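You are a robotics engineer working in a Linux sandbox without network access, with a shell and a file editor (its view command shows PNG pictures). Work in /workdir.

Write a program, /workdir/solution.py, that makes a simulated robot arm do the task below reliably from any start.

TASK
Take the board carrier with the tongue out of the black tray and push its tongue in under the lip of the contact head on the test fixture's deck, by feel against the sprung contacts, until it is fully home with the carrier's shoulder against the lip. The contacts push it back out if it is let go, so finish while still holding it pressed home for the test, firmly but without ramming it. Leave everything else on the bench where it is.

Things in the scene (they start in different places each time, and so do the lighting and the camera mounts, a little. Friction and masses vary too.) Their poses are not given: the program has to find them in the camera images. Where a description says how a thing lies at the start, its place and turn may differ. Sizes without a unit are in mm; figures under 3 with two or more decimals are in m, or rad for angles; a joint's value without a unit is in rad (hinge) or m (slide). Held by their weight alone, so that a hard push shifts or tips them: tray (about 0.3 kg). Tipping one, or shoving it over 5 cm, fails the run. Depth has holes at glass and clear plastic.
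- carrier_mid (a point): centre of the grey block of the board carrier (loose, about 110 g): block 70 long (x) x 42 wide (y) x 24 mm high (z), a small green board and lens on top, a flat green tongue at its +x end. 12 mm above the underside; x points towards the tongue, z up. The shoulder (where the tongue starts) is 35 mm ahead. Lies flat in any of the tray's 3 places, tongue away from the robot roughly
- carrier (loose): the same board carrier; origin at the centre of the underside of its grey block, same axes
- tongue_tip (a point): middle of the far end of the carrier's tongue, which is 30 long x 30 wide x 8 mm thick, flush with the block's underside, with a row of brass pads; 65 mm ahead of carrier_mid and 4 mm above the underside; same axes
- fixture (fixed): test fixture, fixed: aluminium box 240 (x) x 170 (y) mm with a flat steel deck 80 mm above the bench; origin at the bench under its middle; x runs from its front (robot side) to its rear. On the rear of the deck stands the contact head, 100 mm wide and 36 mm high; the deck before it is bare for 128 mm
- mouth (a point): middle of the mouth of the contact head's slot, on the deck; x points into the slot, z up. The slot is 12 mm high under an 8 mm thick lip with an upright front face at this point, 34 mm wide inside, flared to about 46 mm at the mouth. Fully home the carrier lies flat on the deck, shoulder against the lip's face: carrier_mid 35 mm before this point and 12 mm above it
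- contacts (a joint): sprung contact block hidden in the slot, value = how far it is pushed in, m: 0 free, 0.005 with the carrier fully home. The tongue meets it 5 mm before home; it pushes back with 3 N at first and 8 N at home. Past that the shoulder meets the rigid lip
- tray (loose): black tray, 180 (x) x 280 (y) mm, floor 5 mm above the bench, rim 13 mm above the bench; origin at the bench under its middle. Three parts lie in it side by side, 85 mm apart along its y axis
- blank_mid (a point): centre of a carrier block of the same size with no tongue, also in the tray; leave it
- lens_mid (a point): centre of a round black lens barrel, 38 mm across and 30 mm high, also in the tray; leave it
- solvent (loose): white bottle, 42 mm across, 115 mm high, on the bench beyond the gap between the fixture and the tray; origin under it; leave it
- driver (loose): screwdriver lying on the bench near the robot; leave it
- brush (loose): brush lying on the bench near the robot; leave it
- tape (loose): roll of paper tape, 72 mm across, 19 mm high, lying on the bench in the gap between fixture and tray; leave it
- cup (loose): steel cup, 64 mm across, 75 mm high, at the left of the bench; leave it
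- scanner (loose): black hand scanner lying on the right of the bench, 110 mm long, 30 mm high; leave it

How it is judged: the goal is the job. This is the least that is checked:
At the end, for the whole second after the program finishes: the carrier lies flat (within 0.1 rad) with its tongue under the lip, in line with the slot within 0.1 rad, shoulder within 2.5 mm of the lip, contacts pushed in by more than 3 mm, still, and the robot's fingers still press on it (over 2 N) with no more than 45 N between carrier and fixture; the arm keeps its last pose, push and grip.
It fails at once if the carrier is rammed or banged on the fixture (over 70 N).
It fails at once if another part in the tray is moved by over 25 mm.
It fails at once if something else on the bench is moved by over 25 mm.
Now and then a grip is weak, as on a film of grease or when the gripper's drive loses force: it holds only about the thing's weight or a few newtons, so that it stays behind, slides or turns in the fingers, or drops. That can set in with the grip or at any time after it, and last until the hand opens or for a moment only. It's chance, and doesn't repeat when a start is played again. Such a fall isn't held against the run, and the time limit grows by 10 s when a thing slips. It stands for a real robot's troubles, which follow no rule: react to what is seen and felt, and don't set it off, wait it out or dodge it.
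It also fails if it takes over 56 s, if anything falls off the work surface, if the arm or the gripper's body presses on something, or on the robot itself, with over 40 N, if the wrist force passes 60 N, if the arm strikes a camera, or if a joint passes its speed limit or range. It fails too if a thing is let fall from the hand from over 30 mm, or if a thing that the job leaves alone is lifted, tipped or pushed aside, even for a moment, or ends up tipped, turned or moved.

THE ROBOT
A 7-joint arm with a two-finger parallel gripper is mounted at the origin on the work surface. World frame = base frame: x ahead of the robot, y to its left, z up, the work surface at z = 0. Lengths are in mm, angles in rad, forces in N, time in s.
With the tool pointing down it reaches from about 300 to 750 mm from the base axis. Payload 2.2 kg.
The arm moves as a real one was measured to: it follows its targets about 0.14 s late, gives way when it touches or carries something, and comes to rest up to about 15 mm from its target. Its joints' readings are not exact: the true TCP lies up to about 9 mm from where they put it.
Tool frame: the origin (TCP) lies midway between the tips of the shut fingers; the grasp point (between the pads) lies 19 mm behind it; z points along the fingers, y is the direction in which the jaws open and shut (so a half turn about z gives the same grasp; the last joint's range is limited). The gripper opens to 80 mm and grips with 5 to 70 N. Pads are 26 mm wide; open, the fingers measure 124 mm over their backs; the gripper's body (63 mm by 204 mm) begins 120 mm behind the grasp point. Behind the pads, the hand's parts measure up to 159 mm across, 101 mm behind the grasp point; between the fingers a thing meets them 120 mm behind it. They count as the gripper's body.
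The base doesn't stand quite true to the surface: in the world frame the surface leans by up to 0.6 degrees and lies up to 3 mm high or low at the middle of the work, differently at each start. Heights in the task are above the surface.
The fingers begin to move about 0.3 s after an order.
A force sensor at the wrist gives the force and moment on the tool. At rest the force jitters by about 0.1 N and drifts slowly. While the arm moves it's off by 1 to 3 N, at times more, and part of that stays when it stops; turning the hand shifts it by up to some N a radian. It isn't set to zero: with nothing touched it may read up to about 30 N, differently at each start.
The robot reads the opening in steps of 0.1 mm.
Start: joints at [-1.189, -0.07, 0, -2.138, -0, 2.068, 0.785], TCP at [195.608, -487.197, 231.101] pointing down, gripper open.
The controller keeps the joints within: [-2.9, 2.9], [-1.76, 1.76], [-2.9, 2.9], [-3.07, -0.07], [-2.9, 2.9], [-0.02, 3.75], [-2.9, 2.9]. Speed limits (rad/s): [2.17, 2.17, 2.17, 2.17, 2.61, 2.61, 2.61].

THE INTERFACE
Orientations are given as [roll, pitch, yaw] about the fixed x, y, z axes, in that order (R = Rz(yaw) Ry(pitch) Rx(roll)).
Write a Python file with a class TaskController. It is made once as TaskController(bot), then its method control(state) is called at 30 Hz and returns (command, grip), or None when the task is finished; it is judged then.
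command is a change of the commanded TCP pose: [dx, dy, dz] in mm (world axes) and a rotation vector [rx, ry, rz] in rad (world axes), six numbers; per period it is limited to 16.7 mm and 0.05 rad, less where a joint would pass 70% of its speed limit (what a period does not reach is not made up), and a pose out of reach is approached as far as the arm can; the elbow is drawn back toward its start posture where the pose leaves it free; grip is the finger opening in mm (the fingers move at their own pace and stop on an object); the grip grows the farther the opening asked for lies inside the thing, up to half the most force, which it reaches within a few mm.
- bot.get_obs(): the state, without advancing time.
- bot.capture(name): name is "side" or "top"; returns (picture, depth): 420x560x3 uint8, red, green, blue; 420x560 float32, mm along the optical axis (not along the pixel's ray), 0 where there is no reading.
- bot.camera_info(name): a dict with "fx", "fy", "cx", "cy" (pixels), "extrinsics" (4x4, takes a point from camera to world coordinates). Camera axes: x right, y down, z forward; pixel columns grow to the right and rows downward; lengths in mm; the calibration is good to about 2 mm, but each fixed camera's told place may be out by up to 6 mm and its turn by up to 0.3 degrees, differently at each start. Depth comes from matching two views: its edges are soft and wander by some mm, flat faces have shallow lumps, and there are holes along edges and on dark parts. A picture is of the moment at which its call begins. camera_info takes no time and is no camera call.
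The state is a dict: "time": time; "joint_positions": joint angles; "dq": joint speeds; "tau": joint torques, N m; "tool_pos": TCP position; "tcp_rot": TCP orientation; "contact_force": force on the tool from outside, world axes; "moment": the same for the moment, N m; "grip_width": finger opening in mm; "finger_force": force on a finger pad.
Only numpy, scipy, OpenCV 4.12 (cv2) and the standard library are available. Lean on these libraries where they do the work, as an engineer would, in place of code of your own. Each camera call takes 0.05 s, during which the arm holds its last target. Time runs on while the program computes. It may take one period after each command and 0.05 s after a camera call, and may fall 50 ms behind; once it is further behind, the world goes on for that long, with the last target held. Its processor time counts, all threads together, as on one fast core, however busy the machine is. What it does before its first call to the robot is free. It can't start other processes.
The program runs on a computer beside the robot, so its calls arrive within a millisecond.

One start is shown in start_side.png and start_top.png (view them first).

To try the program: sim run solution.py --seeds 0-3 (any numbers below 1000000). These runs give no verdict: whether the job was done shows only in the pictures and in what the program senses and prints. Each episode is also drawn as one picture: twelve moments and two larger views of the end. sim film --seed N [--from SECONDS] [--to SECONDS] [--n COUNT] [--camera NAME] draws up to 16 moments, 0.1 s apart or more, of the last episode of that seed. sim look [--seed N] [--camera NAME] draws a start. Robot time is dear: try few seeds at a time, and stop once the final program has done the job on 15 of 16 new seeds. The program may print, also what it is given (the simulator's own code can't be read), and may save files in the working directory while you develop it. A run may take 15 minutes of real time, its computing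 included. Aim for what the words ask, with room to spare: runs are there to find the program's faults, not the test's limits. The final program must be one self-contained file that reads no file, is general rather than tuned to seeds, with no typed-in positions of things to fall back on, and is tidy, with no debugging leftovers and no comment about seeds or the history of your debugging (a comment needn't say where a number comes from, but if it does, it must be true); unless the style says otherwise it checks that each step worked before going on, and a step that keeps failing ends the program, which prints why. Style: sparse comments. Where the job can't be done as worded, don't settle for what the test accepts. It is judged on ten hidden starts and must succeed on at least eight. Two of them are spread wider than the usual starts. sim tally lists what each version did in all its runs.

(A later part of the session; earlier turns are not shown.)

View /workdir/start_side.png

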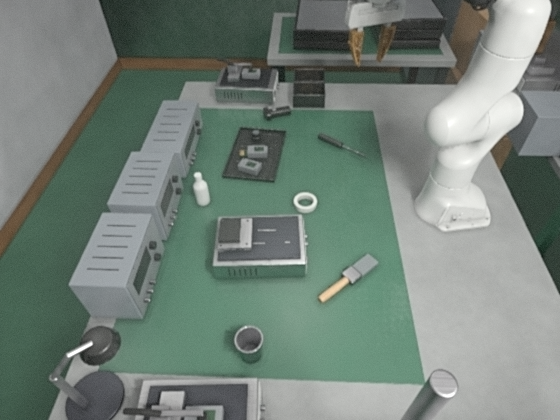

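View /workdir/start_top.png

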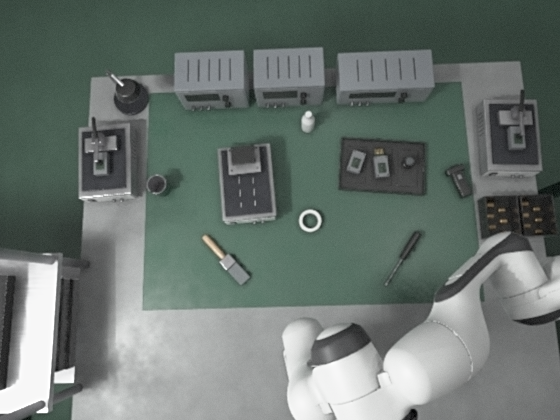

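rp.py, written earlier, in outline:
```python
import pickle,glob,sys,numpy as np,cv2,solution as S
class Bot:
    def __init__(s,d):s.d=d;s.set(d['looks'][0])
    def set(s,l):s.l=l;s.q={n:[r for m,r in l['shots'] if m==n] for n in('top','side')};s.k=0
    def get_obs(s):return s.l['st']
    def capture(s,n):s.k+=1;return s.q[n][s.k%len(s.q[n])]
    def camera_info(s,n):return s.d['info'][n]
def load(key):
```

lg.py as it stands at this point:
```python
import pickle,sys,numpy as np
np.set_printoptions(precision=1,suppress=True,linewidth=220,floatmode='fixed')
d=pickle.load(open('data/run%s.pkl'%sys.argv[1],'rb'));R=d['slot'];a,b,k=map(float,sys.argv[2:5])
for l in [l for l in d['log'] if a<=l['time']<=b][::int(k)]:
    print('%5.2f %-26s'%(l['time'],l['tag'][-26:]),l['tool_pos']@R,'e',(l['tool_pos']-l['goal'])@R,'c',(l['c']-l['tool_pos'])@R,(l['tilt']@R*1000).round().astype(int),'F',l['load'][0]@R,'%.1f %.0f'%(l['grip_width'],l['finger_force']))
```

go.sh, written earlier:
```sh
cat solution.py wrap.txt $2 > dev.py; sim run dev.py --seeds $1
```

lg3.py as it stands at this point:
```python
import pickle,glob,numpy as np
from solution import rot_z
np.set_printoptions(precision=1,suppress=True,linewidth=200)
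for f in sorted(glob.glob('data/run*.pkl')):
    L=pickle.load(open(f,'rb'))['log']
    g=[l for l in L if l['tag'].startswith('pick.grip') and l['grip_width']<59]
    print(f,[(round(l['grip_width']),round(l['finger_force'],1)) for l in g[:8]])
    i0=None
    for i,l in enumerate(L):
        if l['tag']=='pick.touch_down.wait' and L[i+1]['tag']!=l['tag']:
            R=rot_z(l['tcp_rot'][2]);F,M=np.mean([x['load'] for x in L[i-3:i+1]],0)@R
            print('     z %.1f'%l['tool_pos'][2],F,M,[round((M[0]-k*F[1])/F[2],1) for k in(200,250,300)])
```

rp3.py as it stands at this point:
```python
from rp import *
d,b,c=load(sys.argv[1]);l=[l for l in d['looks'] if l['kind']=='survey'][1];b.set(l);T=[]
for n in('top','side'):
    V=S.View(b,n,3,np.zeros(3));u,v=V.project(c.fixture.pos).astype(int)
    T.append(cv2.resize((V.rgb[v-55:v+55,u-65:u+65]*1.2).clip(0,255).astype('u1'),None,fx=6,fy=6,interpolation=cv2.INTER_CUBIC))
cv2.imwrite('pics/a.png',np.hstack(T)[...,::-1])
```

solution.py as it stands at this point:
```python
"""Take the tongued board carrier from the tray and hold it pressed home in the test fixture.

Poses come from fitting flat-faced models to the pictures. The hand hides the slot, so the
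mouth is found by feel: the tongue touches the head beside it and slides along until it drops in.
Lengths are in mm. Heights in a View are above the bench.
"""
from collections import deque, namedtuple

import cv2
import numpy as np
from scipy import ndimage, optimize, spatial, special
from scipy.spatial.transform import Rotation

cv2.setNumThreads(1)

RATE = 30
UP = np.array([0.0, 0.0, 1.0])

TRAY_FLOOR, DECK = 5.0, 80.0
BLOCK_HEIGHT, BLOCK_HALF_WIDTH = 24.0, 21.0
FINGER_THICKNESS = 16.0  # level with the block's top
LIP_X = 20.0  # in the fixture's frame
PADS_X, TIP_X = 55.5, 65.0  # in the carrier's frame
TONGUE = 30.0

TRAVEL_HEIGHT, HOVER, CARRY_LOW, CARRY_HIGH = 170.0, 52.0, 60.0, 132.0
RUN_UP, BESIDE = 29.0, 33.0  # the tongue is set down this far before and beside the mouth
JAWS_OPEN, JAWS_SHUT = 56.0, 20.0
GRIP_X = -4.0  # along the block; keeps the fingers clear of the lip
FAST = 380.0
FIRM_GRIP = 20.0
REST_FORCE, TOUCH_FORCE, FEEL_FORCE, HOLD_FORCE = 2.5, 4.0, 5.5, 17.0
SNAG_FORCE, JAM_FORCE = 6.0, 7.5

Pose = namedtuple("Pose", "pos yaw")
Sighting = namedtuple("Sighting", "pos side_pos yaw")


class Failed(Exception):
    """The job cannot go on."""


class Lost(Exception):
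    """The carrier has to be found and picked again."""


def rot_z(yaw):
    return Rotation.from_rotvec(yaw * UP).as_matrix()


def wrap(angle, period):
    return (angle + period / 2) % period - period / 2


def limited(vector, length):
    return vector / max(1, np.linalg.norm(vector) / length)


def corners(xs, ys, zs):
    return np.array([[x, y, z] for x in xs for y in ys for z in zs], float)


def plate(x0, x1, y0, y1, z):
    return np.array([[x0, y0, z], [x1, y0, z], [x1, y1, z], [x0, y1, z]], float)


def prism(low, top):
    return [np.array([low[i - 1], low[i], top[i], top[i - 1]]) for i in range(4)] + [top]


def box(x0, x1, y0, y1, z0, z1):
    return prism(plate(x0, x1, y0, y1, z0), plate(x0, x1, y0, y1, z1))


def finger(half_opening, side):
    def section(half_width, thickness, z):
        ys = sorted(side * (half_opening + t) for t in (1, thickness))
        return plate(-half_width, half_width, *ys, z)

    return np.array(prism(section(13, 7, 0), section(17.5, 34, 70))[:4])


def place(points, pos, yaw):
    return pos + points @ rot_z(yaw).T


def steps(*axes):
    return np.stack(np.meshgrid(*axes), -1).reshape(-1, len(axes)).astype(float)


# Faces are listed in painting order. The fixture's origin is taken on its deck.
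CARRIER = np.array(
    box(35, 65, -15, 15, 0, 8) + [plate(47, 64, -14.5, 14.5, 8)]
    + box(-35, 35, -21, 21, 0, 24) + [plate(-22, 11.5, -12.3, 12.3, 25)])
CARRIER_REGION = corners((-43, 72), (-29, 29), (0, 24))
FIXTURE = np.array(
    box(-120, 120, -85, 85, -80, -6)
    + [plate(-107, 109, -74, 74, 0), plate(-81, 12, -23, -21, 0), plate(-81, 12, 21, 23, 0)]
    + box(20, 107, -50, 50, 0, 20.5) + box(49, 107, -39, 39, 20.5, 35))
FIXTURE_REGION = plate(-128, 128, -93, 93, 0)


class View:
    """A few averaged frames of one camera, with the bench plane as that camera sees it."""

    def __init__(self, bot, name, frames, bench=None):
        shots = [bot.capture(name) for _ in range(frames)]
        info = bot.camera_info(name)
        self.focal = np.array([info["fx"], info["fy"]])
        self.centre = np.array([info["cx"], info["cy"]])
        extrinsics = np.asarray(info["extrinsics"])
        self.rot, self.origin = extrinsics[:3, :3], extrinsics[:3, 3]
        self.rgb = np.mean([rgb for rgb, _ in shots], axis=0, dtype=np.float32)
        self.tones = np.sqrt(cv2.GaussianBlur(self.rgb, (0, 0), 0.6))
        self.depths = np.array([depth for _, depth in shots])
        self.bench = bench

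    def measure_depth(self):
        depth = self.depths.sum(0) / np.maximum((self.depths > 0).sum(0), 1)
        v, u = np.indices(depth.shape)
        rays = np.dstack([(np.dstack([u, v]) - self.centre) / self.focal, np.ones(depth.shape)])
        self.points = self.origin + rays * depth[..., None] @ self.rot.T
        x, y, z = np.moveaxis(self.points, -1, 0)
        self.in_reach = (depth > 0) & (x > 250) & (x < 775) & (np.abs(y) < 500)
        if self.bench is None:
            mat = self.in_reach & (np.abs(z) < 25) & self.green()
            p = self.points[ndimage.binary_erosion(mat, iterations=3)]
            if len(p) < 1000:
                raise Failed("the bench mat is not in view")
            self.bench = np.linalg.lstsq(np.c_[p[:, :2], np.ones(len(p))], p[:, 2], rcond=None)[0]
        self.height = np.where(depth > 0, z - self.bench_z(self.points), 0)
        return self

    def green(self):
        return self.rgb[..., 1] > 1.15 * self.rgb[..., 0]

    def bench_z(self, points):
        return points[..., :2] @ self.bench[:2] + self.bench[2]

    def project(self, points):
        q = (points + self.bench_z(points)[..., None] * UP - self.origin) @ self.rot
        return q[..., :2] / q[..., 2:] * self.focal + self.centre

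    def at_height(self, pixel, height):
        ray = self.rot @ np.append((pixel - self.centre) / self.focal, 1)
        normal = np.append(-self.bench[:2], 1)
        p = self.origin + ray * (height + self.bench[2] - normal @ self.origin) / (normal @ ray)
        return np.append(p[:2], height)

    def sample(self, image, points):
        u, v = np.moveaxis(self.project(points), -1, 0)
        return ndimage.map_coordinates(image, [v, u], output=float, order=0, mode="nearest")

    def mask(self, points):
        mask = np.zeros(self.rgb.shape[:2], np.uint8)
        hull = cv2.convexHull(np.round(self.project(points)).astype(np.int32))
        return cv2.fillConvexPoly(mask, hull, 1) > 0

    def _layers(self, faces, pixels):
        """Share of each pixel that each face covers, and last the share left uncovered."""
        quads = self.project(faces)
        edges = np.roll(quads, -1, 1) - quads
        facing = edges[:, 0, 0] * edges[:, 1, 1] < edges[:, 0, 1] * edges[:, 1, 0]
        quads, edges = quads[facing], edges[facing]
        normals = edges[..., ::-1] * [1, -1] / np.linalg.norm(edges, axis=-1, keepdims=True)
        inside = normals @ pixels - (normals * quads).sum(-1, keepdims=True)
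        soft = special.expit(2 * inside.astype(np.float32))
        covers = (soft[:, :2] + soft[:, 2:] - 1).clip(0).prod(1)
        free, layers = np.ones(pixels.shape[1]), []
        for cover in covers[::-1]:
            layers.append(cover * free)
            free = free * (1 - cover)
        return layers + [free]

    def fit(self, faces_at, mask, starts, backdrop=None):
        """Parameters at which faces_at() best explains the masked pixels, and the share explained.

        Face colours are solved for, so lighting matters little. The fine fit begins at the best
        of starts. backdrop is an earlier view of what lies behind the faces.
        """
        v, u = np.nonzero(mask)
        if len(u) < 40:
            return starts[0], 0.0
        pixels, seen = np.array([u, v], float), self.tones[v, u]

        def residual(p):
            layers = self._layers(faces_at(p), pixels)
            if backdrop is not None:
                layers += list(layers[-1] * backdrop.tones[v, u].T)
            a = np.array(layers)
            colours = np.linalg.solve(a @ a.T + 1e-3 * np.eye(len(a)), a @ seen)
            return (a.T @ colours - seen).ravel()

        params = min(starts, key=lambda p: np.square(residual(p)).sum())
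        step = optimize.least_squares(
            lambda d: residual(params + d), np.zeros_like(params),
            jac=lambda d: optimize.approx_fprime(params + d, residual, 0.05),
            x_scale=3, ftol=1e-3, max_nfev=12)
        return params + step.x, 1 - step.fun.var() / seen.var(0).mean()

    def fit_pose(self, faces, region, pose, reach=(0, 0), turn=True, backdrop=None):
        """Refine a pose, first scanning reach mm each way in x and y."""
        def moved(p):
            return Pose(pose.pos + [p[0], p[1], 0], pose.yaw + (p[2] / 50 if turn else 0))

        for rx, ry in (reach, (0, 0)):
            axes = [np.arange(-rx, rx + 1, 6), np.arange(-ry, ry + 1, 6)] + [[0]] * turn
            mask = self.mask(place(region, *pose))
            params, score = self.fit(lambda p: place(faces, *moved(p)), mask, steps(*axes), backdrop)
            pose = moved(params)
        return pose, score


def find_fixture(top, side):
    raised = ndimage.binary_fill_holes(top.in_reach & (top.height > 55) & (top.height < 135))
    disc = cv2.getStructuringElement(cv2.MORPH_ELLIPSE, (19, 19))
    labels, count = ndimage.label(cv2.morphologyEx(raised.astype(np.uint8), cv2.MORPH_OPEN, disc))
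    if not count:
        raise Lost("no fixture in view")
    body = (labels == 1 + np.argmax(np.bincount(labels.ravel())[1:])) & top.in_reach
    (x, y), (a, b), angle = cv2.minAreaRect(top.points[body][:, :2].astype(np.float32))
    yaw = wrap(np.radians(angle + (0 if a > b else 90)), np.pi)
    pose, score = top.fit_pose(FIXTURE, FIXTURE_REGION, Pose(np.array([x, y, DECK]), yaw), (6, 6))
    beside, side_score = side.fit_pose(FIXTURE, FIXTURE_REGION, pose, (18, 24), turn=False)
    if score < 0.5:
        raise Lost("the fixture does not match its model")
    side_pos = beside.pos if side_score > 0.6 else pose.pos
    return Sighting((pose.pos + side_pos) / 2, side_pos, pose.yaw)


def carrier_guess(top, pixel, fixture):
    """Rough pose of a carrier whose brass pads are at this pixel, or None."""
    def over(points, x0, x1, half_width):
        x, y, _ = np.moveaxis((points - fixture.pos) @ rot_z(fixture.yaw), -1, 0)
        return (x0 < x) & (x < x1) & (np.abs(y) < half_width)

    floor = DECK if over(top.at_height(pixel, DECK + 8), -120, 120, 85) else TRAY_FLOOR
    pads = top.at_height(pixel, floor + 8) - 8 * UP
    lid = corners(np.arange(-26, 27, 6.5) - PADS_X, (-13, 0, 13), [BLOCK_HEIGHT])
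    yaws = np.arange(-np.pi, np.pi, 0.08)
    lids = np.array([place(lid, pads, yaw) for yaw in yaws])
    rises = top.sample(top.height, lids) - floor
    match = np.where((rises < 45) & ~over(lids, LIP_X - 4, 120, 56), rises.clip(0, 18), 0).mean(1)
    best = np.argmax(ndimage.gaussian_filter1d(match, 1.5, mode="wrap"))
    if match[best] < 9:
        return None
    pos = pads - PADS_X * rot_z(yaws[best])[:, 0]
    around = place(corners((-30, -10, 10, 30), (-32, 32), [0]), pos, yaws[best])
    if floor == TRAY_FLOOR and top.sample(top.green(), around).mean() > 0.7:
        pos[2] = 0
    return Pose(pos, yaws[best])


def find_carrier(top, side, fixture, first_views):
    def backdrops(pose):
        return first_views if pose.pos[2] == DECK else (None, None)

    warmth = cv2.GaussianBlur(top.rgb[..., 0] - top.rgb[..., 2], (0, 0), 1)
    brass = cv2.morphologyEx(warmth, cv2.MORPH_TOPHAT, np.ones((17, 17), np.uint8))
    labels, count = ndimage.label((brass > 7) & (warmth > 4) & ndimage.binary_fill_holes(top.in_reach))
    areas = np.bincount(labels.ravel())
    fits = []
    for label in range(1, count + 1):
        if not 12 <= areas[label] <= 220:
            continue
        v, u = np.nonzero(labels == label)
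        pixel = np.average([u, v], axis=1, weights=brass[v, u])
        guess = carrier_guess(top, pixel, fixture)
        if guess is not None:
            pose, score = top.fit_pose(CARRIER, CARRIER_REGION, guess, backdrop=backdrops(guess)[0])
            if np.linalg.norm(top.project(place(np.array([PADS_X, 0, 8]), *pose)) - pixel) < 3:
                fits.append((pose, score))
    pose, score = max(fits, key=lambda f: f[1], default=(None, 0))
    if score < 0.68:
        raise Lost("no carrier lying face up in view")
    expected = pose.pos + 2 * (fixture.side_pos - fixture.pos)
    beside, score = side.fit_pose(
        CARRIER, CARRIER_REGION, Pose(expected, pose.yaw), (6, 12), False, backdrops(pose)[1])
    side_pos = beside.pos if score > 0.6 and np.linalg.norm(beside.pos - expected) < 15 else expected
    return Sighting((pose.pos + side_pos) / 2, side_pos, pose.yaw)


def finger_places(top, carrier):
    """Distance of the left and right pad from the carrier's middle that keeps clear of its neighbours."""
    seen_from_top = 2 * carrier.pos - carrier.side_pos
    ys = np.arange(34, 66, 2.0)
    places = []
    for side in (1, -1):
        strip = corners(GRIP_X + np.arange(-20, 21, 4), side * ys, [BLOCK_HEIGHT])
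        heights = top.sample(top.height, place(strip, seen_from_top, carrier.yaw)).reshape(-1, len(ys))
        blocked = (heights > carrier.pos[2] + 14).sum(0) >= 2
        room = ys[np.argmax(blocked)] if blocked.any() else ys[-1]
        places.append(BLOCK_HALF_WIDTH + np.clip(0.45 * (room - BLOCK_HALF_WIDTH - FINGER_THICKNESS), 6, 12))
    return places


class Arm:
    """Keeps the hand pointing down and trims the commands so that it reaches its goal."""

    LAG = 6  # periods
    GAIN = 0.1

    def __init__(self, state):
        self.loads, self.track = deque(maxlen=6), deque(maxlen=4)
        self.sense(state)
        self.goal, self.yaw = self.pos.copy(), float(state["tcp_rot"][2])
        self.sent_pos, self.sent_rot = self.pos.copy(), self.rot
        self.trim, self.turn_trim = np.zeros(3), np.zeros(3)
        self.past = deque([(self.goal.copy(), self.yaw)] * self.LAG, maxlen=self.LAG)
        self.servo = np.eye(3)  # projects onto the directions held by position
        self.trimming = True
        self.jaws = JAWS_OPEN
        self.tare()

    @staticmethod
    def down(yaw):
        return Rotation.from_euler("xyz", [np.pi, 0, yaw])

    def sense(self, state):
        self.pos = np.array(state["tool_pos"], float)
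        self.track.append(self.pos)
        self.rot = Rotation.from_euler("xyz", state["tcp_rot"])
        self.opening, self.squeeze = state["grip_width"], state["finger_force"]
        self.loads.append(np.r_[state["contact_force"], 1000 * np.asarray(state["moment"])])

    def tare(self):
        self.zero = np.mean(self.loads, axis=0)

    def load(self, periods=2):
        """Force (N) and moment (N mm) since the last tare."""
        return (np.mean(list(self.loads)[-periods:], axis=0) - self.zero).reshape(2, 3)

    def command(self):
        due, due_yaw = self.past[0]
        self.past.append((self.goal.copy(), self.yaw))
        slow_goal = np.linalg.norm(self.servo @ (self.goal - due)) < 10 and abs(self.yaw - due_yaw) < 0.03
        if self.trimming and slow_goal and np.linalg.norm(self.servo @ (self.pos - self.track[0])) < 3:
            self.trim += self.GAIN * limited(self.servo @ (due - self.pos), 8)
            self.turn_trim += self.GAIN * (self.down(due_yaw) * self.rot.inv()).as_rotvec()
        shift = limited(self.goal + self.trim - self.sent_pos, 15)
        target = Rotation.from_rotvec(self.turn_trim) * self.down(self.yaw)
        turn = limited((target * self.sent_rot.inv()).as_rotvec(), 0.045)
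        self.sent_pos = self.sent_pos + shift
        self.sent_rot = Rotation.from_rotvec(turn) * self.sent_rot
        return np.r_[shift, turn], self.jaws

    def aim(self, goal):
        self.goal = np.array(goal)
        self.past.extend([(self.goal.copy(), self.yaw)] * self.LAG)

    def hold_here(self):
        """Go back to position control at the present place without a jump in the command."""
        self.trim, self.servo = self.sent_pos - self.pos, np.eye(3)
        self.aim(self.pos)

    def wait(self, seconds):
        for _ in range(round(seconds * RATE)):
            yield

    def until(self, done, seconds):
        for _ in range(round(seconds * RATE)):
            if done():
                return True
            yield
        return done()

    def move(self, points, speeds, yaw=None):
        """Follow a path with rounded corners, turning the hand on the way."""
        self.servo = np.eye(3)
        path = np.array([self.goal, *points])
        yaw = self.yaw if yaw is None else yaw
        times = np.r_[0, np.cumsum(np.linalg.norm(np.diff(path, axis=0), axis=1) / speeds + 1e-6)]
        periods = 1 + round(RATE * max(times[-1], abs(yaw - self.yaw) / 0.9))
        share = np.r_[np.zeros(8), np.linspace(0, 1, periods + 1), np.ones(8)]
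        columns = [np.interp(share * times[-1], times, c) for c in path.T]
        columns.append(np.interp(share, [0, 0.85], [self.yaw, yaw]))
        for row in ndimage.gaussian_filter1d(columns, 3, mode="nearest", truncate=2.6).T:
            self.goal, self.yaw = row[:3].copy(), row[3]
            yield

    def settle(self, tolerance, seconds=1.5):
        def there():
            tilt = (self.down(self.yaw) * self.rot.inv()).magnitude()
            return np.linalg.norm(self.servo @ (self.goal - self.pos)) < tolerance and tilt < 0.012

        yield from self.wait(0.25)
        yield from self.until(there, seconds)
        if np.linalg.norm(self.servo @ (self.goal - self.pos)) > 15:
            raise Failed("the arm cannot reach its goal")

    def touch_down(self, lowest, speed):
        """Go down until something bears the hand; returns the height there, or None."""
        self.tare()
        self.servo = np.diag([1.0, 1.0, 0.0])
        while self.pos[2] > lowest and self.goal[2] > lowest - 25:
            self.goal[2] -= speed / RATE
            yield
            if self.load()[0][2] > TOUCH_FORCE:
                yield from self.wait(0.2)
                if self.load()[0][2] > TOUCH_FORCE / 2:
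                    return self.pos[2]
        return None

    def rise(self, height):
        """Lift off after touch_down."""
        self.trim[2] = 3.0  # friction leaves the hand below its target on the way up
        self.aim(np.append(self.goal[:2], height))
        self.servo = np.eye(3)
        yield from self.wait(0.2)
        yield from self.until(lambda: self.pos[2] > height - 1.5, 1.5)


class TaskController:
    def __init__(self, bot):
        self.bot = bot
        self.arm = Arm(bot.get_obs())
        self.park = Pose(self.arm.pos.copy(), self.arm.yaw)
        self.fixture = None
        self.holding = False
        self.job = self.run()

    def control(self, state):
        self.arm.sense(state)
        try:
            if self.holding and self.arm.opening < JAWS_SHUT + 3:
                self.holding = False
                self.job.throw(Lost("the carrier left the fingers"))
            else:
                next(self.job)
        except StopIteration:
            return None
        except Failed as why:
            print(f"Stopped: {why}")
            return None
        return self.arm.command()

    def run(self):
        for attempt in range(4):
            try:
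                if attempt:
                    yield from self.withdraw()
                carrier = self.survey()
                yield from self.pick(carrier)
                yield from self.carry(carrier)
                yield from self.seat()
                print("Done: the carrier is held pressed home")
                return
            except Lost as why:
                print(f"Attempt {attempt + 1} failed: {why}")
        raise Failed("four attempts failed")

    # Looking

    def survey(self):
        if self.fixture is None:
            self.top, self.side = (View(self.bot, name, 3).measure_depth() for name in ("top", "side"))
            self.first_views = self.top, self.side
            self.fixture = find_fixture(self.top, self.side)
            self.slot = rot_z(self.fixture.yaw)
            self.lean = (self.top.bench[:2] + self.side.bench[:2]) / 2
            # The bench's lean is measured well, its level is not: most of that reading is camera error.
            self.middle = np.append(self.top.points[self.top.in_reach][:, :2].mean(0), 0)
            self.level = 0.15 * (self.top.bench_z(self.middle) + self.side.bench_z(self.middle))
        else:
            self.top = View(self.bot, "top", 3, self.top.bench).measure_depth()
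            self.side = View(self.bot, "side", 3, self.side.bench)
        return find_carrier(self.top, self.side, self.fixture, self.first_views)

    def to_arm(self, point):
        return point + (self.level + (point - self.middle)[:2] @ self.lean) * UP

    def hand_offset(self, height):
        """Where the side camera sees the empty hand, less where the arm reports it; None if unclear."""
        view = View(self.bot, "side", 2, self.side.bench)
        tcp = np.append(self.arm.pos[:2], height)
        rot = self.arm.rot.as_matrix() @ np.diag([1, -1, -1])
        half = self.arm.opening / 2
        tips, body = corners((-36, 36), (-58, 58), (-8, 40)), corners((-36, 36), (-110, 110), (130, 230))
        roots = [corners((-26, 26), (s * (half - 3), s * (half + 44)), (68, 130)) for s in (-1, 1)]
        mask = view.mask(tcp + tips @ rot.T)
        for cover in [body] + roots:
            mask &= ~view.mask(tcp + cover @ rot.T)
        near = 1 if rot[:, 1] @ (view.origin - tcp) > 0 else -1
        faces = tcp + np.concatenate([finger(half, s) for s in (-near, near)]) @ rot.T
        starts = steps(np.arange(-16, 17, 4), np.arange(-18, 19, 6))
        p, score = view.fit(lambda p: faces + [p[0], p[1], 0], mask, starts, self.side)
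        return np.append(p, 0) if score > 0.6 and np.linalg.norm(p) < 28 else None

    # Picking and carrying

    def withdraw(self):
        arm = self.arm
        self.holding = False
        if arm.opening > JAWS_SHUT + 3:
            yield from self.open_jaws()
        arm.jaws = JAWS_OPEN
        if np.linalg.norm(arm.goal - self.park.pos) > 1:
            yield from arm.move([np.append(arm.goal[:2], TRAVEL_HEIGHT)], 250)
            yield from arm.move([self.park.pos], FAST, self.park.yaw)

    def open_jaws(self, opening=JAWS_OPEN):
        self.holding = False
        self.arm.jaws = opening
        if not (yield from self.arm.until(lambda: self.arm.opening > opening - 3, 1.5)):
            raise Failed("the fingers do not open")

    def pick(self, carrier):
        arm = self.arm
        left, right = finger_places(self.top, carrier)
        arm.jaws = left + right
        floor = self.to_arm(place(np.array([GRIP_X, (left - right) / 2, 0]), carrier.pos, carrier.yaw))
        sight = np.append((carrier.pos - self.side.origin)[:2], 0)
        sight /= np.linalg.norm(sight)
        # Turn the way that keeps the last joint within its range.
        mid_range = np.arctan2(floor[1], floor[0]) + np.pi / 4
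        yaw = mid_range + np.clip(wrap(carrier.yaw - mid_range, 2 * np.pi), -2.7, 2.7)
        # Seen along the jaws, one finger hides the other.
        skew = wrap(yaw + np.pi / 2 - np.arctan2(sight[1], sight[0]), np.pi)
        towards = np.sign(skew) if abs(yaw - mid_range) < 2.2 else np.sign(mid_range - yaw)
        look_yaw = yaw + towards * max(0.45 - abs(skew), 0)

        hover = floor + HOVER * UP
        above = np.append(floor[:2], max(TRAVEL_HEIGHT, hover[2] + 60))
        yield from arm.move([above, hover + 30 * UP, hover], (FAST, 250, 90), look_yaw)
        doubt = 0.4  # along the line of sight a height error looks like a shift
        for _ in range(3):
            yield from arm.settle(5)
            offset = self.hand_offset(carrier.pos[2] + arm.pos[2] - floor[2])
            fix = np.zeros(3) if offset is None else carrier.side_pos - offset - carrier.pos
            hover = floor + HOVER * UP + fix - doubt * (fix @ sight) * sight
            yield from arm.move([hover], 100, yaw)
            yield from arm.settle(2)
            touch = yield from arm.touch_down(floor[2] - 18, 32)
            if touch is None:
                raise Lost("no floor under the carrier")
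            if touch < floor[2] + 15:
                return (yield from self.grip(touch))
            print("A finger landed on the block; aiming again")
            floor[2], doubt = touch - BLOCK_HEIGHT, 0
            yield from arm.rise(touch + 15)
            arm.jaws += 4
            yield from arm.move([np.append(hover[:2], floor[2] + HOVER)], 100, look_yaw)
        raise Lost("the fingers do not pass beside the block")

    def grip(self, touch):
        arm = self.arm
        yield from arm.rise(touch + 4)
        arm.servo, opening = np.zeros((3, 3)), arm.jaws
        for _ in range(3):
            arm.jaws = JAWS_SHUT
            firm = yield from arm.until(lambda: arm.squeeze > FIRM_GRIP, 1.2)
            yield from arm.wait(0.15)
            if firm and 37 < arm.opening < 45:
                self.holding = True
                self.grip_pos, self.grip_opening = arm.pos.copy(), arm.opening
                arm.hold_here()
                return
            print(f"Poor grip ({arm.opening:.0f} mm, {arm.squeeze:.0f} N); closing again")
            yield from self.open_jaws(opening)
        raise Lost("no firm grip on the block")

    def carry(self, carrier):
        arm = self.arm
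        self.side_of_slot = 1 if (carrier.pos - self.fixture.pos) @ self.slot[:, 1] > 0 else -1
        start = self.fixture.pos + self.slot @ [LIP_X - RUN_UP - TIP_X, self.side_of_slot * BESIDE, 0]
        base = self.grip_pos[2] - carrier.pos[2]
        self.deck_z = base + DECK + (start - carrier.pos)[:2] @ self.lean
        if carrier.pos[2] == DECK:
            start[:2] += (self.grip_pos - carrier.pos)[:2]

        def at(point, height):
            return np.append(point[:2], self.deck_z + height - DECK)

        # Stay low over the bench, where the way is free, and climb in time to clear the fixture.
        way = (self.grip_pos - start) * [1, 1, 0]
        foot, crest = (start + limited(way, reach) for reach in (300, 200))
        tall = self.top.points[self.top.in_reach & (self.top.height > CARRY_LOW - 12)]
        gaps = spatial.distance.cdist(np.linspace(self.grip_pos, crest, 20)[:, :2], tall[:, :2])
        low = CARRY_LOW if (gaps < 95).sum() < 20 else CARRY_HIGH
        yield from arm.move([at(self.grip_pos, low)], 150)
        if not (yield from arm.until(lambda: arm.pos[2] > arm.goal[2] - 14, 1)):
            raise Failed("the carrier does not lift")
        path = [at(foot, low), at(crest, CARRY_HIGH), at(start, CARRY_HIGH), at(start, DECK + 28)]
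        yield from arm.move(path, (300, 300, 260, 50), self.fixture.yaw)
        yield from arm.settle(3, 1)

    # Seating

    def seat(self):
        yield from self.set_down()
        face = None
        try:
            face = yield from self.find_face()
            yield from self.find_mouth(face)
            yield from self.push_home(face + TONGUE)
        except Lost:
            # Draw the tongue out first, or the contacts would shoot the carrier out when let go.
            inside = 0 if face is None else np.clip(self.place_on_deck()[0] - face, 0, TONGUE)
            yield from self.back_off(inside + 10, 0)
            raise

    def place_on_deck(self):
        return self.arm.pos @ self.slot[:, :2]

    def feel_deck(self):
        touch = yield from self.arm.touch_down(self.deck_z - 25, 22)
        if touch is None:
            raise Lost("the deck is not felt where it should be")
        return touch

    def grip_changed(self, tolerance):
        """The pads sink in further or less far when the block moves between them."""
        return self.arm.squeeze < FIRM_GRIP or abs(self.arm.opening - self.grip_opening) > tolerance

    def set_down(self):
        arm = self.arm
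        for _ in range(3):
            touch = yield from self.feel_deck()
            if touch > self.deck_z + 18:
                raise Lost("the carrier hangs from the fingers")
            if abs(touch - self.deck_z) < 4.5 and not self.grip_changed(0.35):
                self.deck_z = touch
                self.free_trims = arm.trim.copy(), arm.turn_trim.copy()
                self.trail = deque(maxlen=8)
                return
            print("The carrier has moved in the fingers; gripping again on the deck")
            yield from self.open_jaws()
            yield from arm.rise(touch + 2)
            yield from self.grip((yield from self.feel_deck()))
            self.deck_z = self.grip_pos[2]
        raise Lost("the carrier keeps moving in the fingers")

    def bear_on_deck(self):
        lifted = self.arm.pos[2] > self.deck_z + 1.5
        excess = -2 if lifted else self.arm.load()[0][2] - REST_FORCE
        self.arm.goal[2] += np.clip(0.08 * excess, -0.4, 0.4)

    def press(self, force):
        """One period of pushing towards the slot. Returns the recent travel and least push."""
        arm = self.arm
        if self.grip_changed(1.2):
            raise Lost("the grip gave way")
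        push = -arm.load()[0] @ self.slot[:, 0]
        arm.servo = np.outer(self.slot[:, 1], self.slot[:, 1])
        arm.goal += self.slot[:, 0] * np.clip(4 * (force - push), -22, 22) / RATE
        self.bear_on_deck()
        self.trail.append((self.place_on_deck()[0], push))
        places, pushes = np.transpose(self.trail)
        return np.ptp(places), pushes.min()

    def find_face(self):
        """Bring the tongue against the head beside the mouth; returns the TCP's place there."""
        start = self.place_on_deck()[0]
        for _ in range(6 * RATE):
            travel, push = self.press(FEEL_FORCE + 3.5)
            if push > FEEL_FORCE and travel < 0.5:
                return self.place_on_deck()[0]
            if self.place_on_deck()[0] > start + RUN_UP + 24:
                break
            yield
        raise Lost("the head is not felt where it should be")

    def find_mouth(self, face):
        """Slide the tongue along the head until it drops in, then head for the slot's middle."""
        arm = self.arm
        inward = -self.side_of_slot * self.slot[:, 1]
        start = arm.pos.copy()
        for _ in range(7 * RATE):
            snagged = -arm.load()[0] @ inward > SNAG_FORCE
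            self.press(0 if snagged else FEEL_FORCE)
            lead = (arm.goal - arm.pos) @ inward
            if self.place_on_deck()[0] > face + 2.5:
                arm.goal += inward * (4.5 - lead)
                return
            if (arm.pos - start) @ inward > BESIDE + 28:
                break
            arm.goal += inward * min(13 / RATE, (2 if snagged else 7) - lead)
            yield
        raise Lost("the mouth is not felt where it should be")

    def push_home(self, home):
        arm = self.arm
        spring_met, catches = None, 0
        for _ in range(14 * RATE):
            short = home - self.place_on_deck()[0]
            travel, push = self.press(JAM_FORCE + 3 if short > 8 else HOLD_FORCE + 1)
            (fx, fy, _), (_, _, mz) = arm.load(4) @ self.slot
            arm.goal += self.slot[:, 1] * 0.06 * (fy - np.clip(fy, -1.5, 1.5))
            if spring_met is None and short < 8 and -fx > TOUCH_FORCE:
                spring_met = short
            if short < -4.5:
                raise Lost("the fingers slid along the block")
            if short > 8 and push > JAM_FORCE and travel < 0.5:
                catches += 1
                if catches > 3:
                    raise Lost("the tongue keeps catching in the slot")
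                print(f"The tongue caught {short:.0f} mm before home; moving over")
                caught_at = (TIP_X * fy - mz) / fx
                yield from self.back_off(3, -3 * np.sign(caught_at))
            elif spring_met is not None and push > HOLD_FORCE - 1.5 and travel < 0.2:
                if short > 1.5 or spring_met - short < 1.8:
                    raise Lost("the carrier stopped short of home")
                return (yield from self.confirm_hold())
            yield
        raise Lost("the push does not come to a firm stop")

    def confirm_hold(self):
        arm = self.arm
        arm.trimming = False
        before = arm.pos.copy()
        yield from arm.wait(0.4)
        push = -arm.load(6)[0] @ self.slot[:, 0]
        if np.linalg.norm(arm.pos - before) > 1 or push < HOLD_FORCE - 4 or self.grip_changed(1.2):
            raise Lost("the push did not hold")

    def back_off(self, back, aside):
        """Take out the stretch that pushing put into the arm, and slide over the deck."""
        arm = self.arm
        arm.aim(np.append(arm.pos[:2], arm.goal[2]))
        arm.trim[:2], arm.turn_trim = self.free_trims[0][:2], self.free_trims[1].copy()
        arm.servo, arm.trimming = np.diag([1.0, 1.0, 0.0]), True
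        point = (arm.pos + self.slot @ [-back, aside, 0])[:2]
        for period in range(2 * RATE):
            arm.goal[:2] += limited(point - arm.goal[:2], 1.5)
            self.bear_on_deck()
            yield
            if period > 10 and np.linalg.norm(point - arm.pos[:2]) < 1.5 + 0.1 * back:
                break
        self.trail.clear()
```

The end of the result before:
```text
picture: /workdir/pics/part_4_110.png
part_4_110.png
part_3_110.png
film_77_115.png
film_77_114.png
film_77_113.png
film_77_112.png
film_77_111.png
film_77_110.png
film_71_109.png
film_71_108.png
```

```bash
cd /workdir; cat > t4.py <<'E'
from rp import *
E=[]
for f in sorted(glob.glob('data/run*.pkl')):
    d,b,c=load(f[8:-4]);L=d['log']
    t=[l for i,l in enumerate(L[:-1]) if l['tag']=='pick.touch_down.wait' and L[i+1]['tag'].startswith('pick.grip')]
    E.append(t[0]['tool_pos'][2]-c.to_arm(c.k.pos)[2])
    if '22099' in f:
        A=c.top.rgb;B=np.mean([a for a,_ in d['end']],0);cv2.imwrite('pics/a.png',cv2.resize(np.hstack([A[100:280,330:510],B[100:280,330:510],128+3*(A-B)[100:280,330:510]]).clip(0,255).astype('u1')[...,::-1],None,fx=3,fy=3))
print(np.sort(E))
E
OPENBLAS_NUM_THREADS=1 python3 t4.py
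python3 - <<'E'
s=open('solution.py').read()
def rep(a,b):
    global s
    assert s.count(a)==1,a
    s=s.replace(a,b)
rep("""            touch = yield from arm.touch_down(floor[2] - 18, 32)
""","""            touch = yield from self.straddle(floor[2])
""")
rep("""            arm.jaws += 4
""","""            arm.jaws = left + right + 4 * (attempt + 1)
""")
rep("""        for _ in range(3):
            yield from arm.settle(5)
            offset = self.hand_offset(carrier.pos[2] + arm.pos[2] - floor[2])
            fix = np.zeros(3) if offset is None else carrier.side_pos - offset - carrier.pos
""","""        for attempt in range(3):
            yield from arm.settle(5)
            expected = arm.pos + carrier.side_pos - carrier.pos + (carrier.pos[2] - floor[2]) * UP
            fix = -self.hand_offset(expected)
""")
rep('''    def hand_offset(self, height):
        """Where the side camera sees the empty hand, less where the arm reports it; None if unclear."""
''','''    def hand_offset(self, tcp):
        """How far from tcp the side camera sees the empty hand; zero if it is not seen clearly."""
''')
rep("        tcp = np.append(self.arm.pos[:2], height)\n","")
rep("steps(np.arange(-16, 17, 4), np.arange(-18, 19, 6))","steps(np.arange(-12, 13, 4), np.arange(-15, 16, 5))")
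rep("np.linalg.norm(p) < 28 else None","np.linalg.norm(p) < 20 else np.zeros(3)")
rep("    def grip(self, touch):",'''    def straddle(self, floor_z):
        """Lower the fingers past the block; returns the height at which they touch something."""
        arm = self.arm
        touch = yield from arm.touch_down(floor_z + 18, 32)
        if touch is None:
            # Narrow the jaws above the tray's rim, so that no finger ends up outside it.
            arm.jaws = JAWS_NARROW
            yield from arm.until(lambda: arm.opening < JAWS_NARROW + 1.5, 1)
            touch = yield from arm.touch_down(floor_z - 18, 25)
        return touch

    def grip(self, touch):''')
rep("JAWS_OPEN, JAWS_SHUT = 56.0, 20.0","JAWS_OPEN, JAWS_NARROW, JAWS_SHUT = 56.0, 49.0, 20.0")
rep("firm and 37 < arm.opening < 45","firm and 38 < arm.opening < 41.5")
rep("grip_changed(0.35)","grip_changed(0.55)")
open('solution.py','w').write(s)
s=open('wrap.txt').read()
rep("            _pk.dump(dict(end","            print('  first pad contact',[l['grip_width'] for l in s.log if ('straddle.until' in l['tag'] or l['tag'].startswith('pick.grip.until')) and l['finger_force']>.05][:1],'narrow at %.1f above floor'%([l['tool_pos'][2] for l in s.log if 'straddle.until' in l['tag']][-1]-[l['tool_pos'][2] for l in s.log if 'straddle' in l['tag']][-1]))\n            _pk.dump(dict(end")
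open('wrap.txt','w').write(s)
E
sh go.sh 110,109,116,117 | grep -v "^seed.*drawn"
```

View /workdir/pics/a.png

```text
[-2.6 -2.  -1.5 -1.3 -1.1 -0.6  0.2  0.3  0.3  0.3  0.6  1.   1.2  1.4  1.6  1.7  1.7  1.8  1.8  2.2  2.3  2.3  2.9  3.   3.4  3.8  4.2  4.4  4.4]
seed 110: ran (26.82 s, 1.04 s of it while the program computed)
  peaks (forces smoothed over 0.04 s; joint_speed as a share of its limit): {'wrist_N': 17.69, 'joint_speed': 0.48}
  printed:
      t=0.0 fixture [ 540.8 -198.8   80. ] 0.01 carrier [578.1 323.2   5. ] -0.31
      t=5.1 hand [-7.3 -2.5  0. ] 0.92
      t=16.4 sag -2.0 dw 0.0
      t=18.7 face after [27.6  1.2] side 1
      t=21.4 mouth after [  4.1 -33.8]
      t=25.0 end: past home -0.4, lateral from entry 5.9
    Done: the carrier is held pressed home
      END 18167 t=25.0 F [-17.2  -2.    3.9] tilt [ 0.5 13.7  0.5] w 39.895 sq 35
      first pad contact [48.985] narrow at 9.8 above floor
seed 109: ran (26.02 s, 0.84 s of it while the program computed)
  peaks (forces smoothed over 0.04 s; joint_speed as a share of its limit): {'wrist_N': 18.09, 'joint_speed': 0.5}
  printed:
      t=0.0 fixture [ 566.4 -251.7   80. ] -0.12 carrier [464.  392.9   5. ] 0.53
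      t=5.0 hand [0. 0. 0.] 0.90
      t=16.2 sag 0.0 dw 0.0
      t=18.4 face after [21.7  1.2] side 1
      t=21.0 mouth after [  2.9 -33.1]
      t=24.5 end: past home -0.3, lateral from entry 5.9
    Done: the carrier is held pressed home
      END 19019 t=24.5 F [-17.4  -2.2   4.4] tilt [ 1.5 14.4  0.2] w 39.996 sq 35
      first pad contact [48.985] narrow at 8.3 above floor
seed 116: ran (49.08 s, 0.99 s of it while the program computed)
  peaks (forces smoothed over 0.04 s; joint_speed as a share of its limit): {'wrist_N': 17.99, 'joint_speed': 0.37}
  printed:
      t=0.0 fixture [566.3 204.3  80. ] 0.31 carrier [ 524.1 -221.2    5. ] 0.38
      t=4.0 hand [-5.6  5.2  0. ] 0.83
    Attempt 1 failed: the carrier left the fingers
      t=13.4 fixture [566.3 204.3  80. ] 0.31 carrier [ 521.8 -215.     5. ] 0.38
      t=16.5 hand [-5.4  4.3  0. ] 0.82
    Attempt 2 failed: the carrier left the fingers
      t=25.9 fixture [566.3 204.3  80. ] 0.31 carrier [ 516.9 -205.6    5. ] 0.37
      t=29.0 hand [-5.8  3.8  0. ] 0.87
      t=39.9 sag 0.6 dw 0.0
      t=42.5 face after [33.2 -0.5] side -1
      t=43.7 mouth after [ 4.6 16.3]
      t=47.6 end: past home 0.7, lateral from entry 5.3
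    Done: the carrier is held pressed home
      END 21533 t=47.6 F [-17.6   1.8   4.5] tilt [-4.2 14.3 -0.1] w 39.491 sq 35
      first pad contact [51.308] narrow at 8.8 above floor
seed 117: ran (24.47 s, 1.02 s of it while the program computed)
  peaks (forces smoothed over 0.04 s; joint_speed as a share of its limit): {'wrist_N': 17.91, 'joint_speed': 0.23}
  printed:
      t=0.0 fixture [587.8 204.1  80. ] -0.1 carrier [ 491.6 -251.9    5. ] -0.49
      t=3.8 hand [-1.9 -1.1  0. ] 0.96
      t=15.5 sag -0.5 dw 0.0
      t=17.8 face after [25.1 -0.5] side -1
      t=19.5 mouth after [ 3.  21.7]
      t=23.0 end: past home 0.7, lateral from entry 5.4
    Done: the carrier is held pressed home
      END 20734 t=23.0 F [-17.4   1.8   4.3] tilt [ 0.1 13.8  1.7] w 39.895 sq 35
      first pad contact [45.652] narrow at 9.4 above floor
4 run
```

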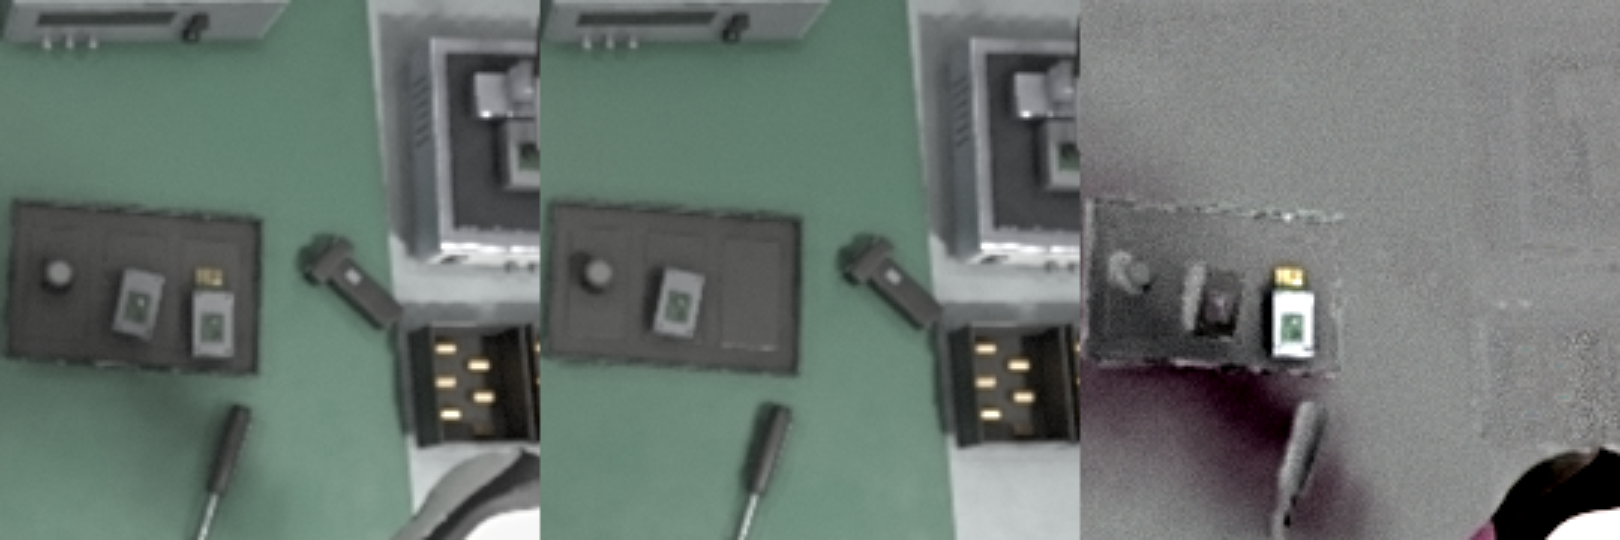

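```bash
cd /workdir; python3 lg.py 21533 6 11.2 3 | cut -c1-62,92-200; echo; python3 lg.py 21533 20.5 23.5 3| cut -c1-62,92-200
```

```text
 6.02 pick.straddle.touch_down   [ 430.4 -374.9   40.8] e [-0.1] [ 2  2 -4] F [-0.3  0.2  0.1] 66.0 0
 6.12 pick.straddle.touch_down   [ 430.9 -375.4   37.5] e [-0.0] [ 1  2 -4] F [-0.0 -0.0  0.4] 66.0 0
 6.22 pick.straddle.touch_down   [ 431.3 -375.7   34.2] e [0.1[ 1  1 -5] F [0.5 0.2 0.4] 66.0 0
 6.32 pick.straddle.touch_down   [ 431.5 -375.8   31.1] e [0.3[ 1  1 -5] F [-0.0  0.8  0.5] 66.0 0
 6.42 pick.straddle.touch_down   [ 431.6 -375.9   27.9] e [0.4[ 0  0 -5] F [-0.5  0.7  0.5] 66.0 0
 6.52 pick.straddle.touch_down   [ 431.7 -376.0   24.8] e [ 0.2] [ 0  0 -5] F [-0.1  0.2  0.4] 66.0 0
 6.62 pick.straddle.until        [ 431.8 -376.0   21.7] e [ 0.2] [ 0  0 -5] F [0.0 0.1 0.6] 66.0 0
 6.72 pick.straddle.until        [ 431.7 -376.0   18.7] e [ 0.2] [ 0  0 -5] F [0.2 0.2 0.4] 66.0 0
 6.82 pick.straddle.until        [ 431.5 -375.8   16.8] e [0.3[ 0  1 -6] F [ 0.2  0.0 -0.0] 66.0 0
 6.92 pick.straddle.until        [ 431.5 -375.8   16.2] e [0.3[ 0  1 -6] F [-0.1  0.1  0.1] 66.0 0
 7.02 pick.straddle.until        [ 431.6 -376.0   16.3] e [ 0.2] [ 0  1 -7] F [-0.1  0.1  0.6] 59.8 0
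 7.12 pick.straddle.until        [ 431.7 -376.2   16.3] e [ 0.2] [-1  1 -7] F [-0.2 -0.3  0.3] 51.3 0
 7.22 pick.straddle.touch_down   [ 431.8 -376.4   16.4] e [ 0.4] [-1  0 -7] F [ 0.1  0.0 -0.3] 49.3 0
 7.32 pick.straddle.touch_down   [ 431.8 -376.6   16.1] e [ 0.6] [-1  0 -6] F [-0.1  0.1  0.3] 49.0 0
 7.42 pick.straddle.touch_down   [ 431.9 -376.6   15.0] e [ 0.0] [-1 -1 -4] F [-0.1 -0.1 -0.0] 49.0 0
 7.52 pick.straddle.touch_down   [ 432.0 -376.5   13.0] e [ 0.5] [-1 -1 -3] F [-0.3 -0.2  0.1] 49.0 0
 7.62 pick.straddle.touch_down   [ 432.0 -376.5   10.4] e [ 0.4] [-1 -1 -1] F [0.2 0.0 0.4] 49.0 0
 7.72 k.straddle.touch_down.wait [ 432.0 -376.7    8.2] e [ 0.9] [-1 -2  0] F [-1.7  1.7  8.7] 49.0 5
 7.82 k.straddle.touch_down.wait [ 432.1 -376.7    8.3] e [ 0.9] [-1 -2  0] F [-2.4  2.4  7.5] 49.0 4
 7.92 pick.grip.rise.wait        [ 432.1 -376.7    8.3] e [ 0.4] [-1 -1  0] F [-2.4  2.1  7.8] 49.0 4
 8.02 pick.grip.rise.wait        [ 432.3 -376.8    8.9] e [ 1.8] [-1 -2  0] F [-1.0  0.7  1.0] 49.0 0
 8.12 pick.grip.rise.until       [ 433.4 -377.5    9.8] e [ 2.[-2 -4  0] F [ 0.3 -0.0  0.0] 49.0 0
 8.22 pick.grip.rise.until       [ 434.0 -377.8   10.2] e [ 2.0] [-3 -5  0] F [0.0 0.3 0.1] 49.0 0
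 8.32 pick.grip.rise.until       [ 434.0 -377.7   10.3] e [ 2.6] [-3 -5  0] F [0.1 0.1 0.0] 49.0 0
 8.42 pick.grip.rise.until       [ 433.7 -377.5   10.1] e [ 2.3] [-2 -4  0] F [ 0.1  0.3 -0.0] 49.0 0
 8.52 pick.grip.rise.until       [ 433.2 -377.3   10.0] e [ 2.1] [-1 -2  0] F [ 0.2  0.1 -0.2] 49.0 0
 8.62 pick.grip.rise.until       [ 432.8 -377.2   10.3] e [ 1.5] [ 0 -1  0] F [ 0.2  0.1 -0.1] 49.0 0
 8.72 pick.grip.until            [ 432.6 -377.1   10.9] e [ 1.2] [0 0 0] F [ 0.1  0.4 -0.0] 49.0 0
 8.82 pick.grip.until            [ 432.5 -377.1   11.6] e [ 1.4] [0 0 0] F [-0.1 -0.1  0.0] 49.0 0
 8.92 pick.grip.until            [ 432.5 -377.1   12.2] e [ 1.9] [0 0 0] F [-0.0 -0.1 -0.2] 49.0 0
 9.02 pick.grip.until            [ 432.5 -377.1   12.4] e [ 1.7] [0 0 0] F [-0.1 -0.1 -0.0] 49.0 0
 9.12 pick.grip.until            [ 432.5 -377.2   12.4] e [ 1.7] [0 0 0] F [ 0.1 -0.1 -0.0] 42.8 0
 9.22 pick.grip.wait             [ 432.4 -377.2   12.4] e [ 1.7] [0 0 0] F [ 0.1 -0.1 -0.1] 39.9 35
 9.32 carry.move                 [ 432.4 -377.2   12.4] e [-0.7] [0 0 0] F [ 0.1 -0.1 -0.0] 39.9 35
 9.42 carry.move                 [ 432.4 -377.2   12.4] e [ 0.2] [0 0 0] F [-0.0 -0.1 -0.1] 41.7 3
 9.52 carry.move                 [ 432.4 -377.2   12.4] e [-0.1] [0 0 0] F [ 0.0 -0.3 -0.3] 41.8 2
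 9.62 carry.move                 [ 432.3 -377.2   13.0] e [ -019.3] [0 1 0] F [-0.1 -0.2 -0.8] 41.8 2
 9.72 carry.move                 [ 431.8 -377.1   16.0] e [ -028.5] [1 2 0] F [-0.0  0.3 -1.2] 41.8 2
 9.82 carry.move                 [ 431.5 -377.2   23.5] e [ -034.3] [2 4 0] F [-0.2 -0.0 -1.1] 41.6 2
 9.92 carry.move                 [ 431.7 -377.4   35.4] e [ -033.4] [2 5 0] F [ 0.4  0.7 -0.2] 35.1 0
10.02 withdraw.move              [ 432.1 -377.9   49.6] e [ -023.8] [ 1  4 -1] F [ 0.4  0.4 -0.7] 22.1 0
10.12 withdraw.move              [ 432.4 -378.1   61.9] e [ 0.9] [-1  2 -1] F [0.3 0.0 1.7] 20.3 0
10.22 withdraw.move              [ 432.7 -378.1   68.6] e [ 0.0] [-3  1 -1] F [0.1 0.1 0.6] 20.0 0
10.32 withdraw.move              [ 432.6 -377.9   70.5] e [ 0.0] [-3  1  0] F [ 0.2 -0.0 -0.1] 20.0 0
10.42 withdraw.move              [ 431.6 -377.3   72.1] e [ -032.2] [-1  4 -1] F [ 0.4 -0.0 -1.6] 26.2 0
10.52 withdraw.move              [ 430.9 -377.2   79.6] e [ -146.4] [ 2  8 -1] F [ 0.1  0.5 -1.6] 35.8 0
10.62 withdraw.move              [ 431.0 -377.9   96.0] e [ -151.8] [ 3 11 -1] F [ 0.6  1.7 -1.8] 45.7 0
10.72 withdraw.move              [ 431.7 -378.8  118.9] e [ -046.7] [ 2 11 -2] F [0.7 0.0 0.3] 54.1 0
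10.82 withdraw.move              [ 432.0 -379.2  143.2] e [ -032.3] [-1  9 -2] F [0.3 0.2 0.8] 55.8 0
10.92 withdraw.move              [ 431.9 -378.9  162.8] e [-0.6] [-4  5 -3] F [0.8 0.5 0.4] 56.0 0
11.02 withdraw.move              [ 431.5 -378.3  173.6] e [-0.1] [-7  2 -2] F [0.0 0.2 1.2] 56.0 0
11.12 withdraw.move              [ 431.1 -377.9  176.2] e [-1.9] [-7  2 -2] F [-0.2  0.3  0.6] 56.0 0

20.50 pick.grip.rise.wait        [ 432.4 -369.9    7.7] e [ 1.4] [-2 -2 -3] F [-0.7  1.0  5.7] 49.0 3
20.60 pick.grip.rise.wait        [ 432.6 -370.1    8.4] e [ 1.9] [-2 -2 -2] F [-1.2  1.3  2.5] 49.0 1
20.70 pick.grip.rise.until       [ 432.7 -370.1    9.1] e [ 1.9] [-2 -3 -2] F [0.2 0.0 0.0] 49.0 0
20.80 pick.grip.rise.until       [ 432.8 -370.0    9.1] e [ 1.7] [-2 -3 -1] F [ 0.4  0.2 -0.0] 49.0 0
20.90 pick.grip.rise.until       [ 432.9 -369.9    9.1] e [ 1.4] [-2 -3  0] F [ 0.3  0.0 -0.3] 49.0 0
21.00 pick.grip.rise.until       [ 432.8 -369.9    9.2] e [ 1.1] [-2 -3  0] F [ 0.2  0.0 -0.3] 49.0 0
21.10 pick.grip.rise.until       [ 432.6 -369.9    9.6] e [ 1.4] [-1 -2  0] F [ 0.3 -0.0 -0.3] 49.0 0
21.20 pick.grip.until            [ 432.3 -369.9   10.3] e [ 1.1] [-1 -1  0] F [ 0.3 -0.3 -0.3] 49.0 0
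21.30 pick.grip.until            [ 432.1 -369.9   11.1] e [ 1.3] [-1 -1  0] F [ 0.3  0.0 -0.1] 49.0 0
21.40 pick.grip.until            [ 431.9 -369.9   11.6] e [ 1.8] [-1 -1  0] F [ 0.5  0.2 -0.2] 49.0 0
21.50 pick.grip.until            [ 431.9 -369.9   11.7] e [ 0.7] [-1  0  0] F [ 0.5  0.1 -0.2] 49.0 0
21.60 pick.grip.until            [ 431.8 -369.9   11.7] e [ 0.7] [-1  0  0] F [ 0.5  0.0 -0.2] 42.8 0
21.70 pick.grip.wait             [ 431.7 -369.8   11.7] e [ 0.7] [0 0 0] F [ 0.6 -0.1 -0.2] 39.5 35
21.80 carry.move                 [ 431.7 -369.8   11.7] e [-0.7] [0 0 0] F [ 0.7 -0.1 -0.1] 39.5 35
21.90 carry.move                 [ 431.7 -369.8   11.7] e [ 0.2] [0 0 0] F [ 0.5  0.1 -0.1] 41.5 6
22.00 carry.move                 [ 431.7 -369.8   11.7] e [-0.1] [0 0 0] F [ 0.7  0.2 -0.3] 41.5 5
22.10 carry.move                 [ 431.4 -369.5   12.2] e [ -019.4] [1 1 0] F [ 0.5 -0.1 -0.7] 41.5 5
22.20 carry.move                 [ 430.9 -369.1   15.0] e [ -028.8] [2 3 0] F [ 0.3 -0.2 -1.2] 41.5 5
22.30 carry.move                 [ 430.3 -368.9   22.2] e [ -134.8] [3 5 0] F [ 0.2 -0.0 -1.4] 41.2 5
22.40 carry.move                 [ 430.0 -369.1   34.0] e [ -134.1] [3 6 0] F [-0.7 -0.0  0.2] 35.6 0
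22.50 withdraw.move              [ 430.1 -369.4   48.4] e [ -124.3] [ 1  5 -1] F [0.3 0.3 0.9] 22.2 0
22.60 withdraw.move              [ 430.4 -369.5   61.0] e [-1.0] [-1  3 -1] F [ 0.7 -0.0  0.6] 20.3 0
22.70 withdraw.move              [ 430.7 -369.5   68.0] e [-1.9] [-3  1 -1] F [0.2 0.4 0.8] 20.0 0
22.80 withdraw.move              [ 430.6 -369.3   70.0] e [-1.9] [-3  1 -1] F [ 0.5  0.1 -0.3] 20.0 0
22.90 withdraw.move              [ 429.7 -368.7   71.5] e [ -232.3] [-1  4 -1] F [ 0.1  0.0 -0.8] 26.2 0
23.00 withdraw.move              [ 428.8 -368.4   79.0] e [ -246.6] [ 2  8 -1] F [ 0.3  0.1 -1.6] 35.8 0
23.10 withdraw.move              [ 429.0 -369.2   95.5] e [ -252.1] [ 3 11 -1] F [ 0.4  0.2 -1.4] 45.7 0
23.20 withdraw.move              [ 429.6 -370.1  118.5] e [ -247.1] [ 2 12 -2] F [ 0.9 -0.2 -0.8] 54.1 0
23.30 withdraw.move              [ 430.0 -370.5  142.9] e [ -132.6] [ 0  9 -2] F [ 1.5 -0.5  0.4] 55.8 0
23.40 withdraw.move              [ 429.9 -370.3  162.6] e [-1.7] [-4  6 -3] F [-0.4  0.4  1.5] 56.0 0
23.50 withdraw.move              [ 429.5 -369.7  173.5] e [-2.2] [-7  3 -3] F [ 0.4 -0.2  0.7] 56.0 0
```

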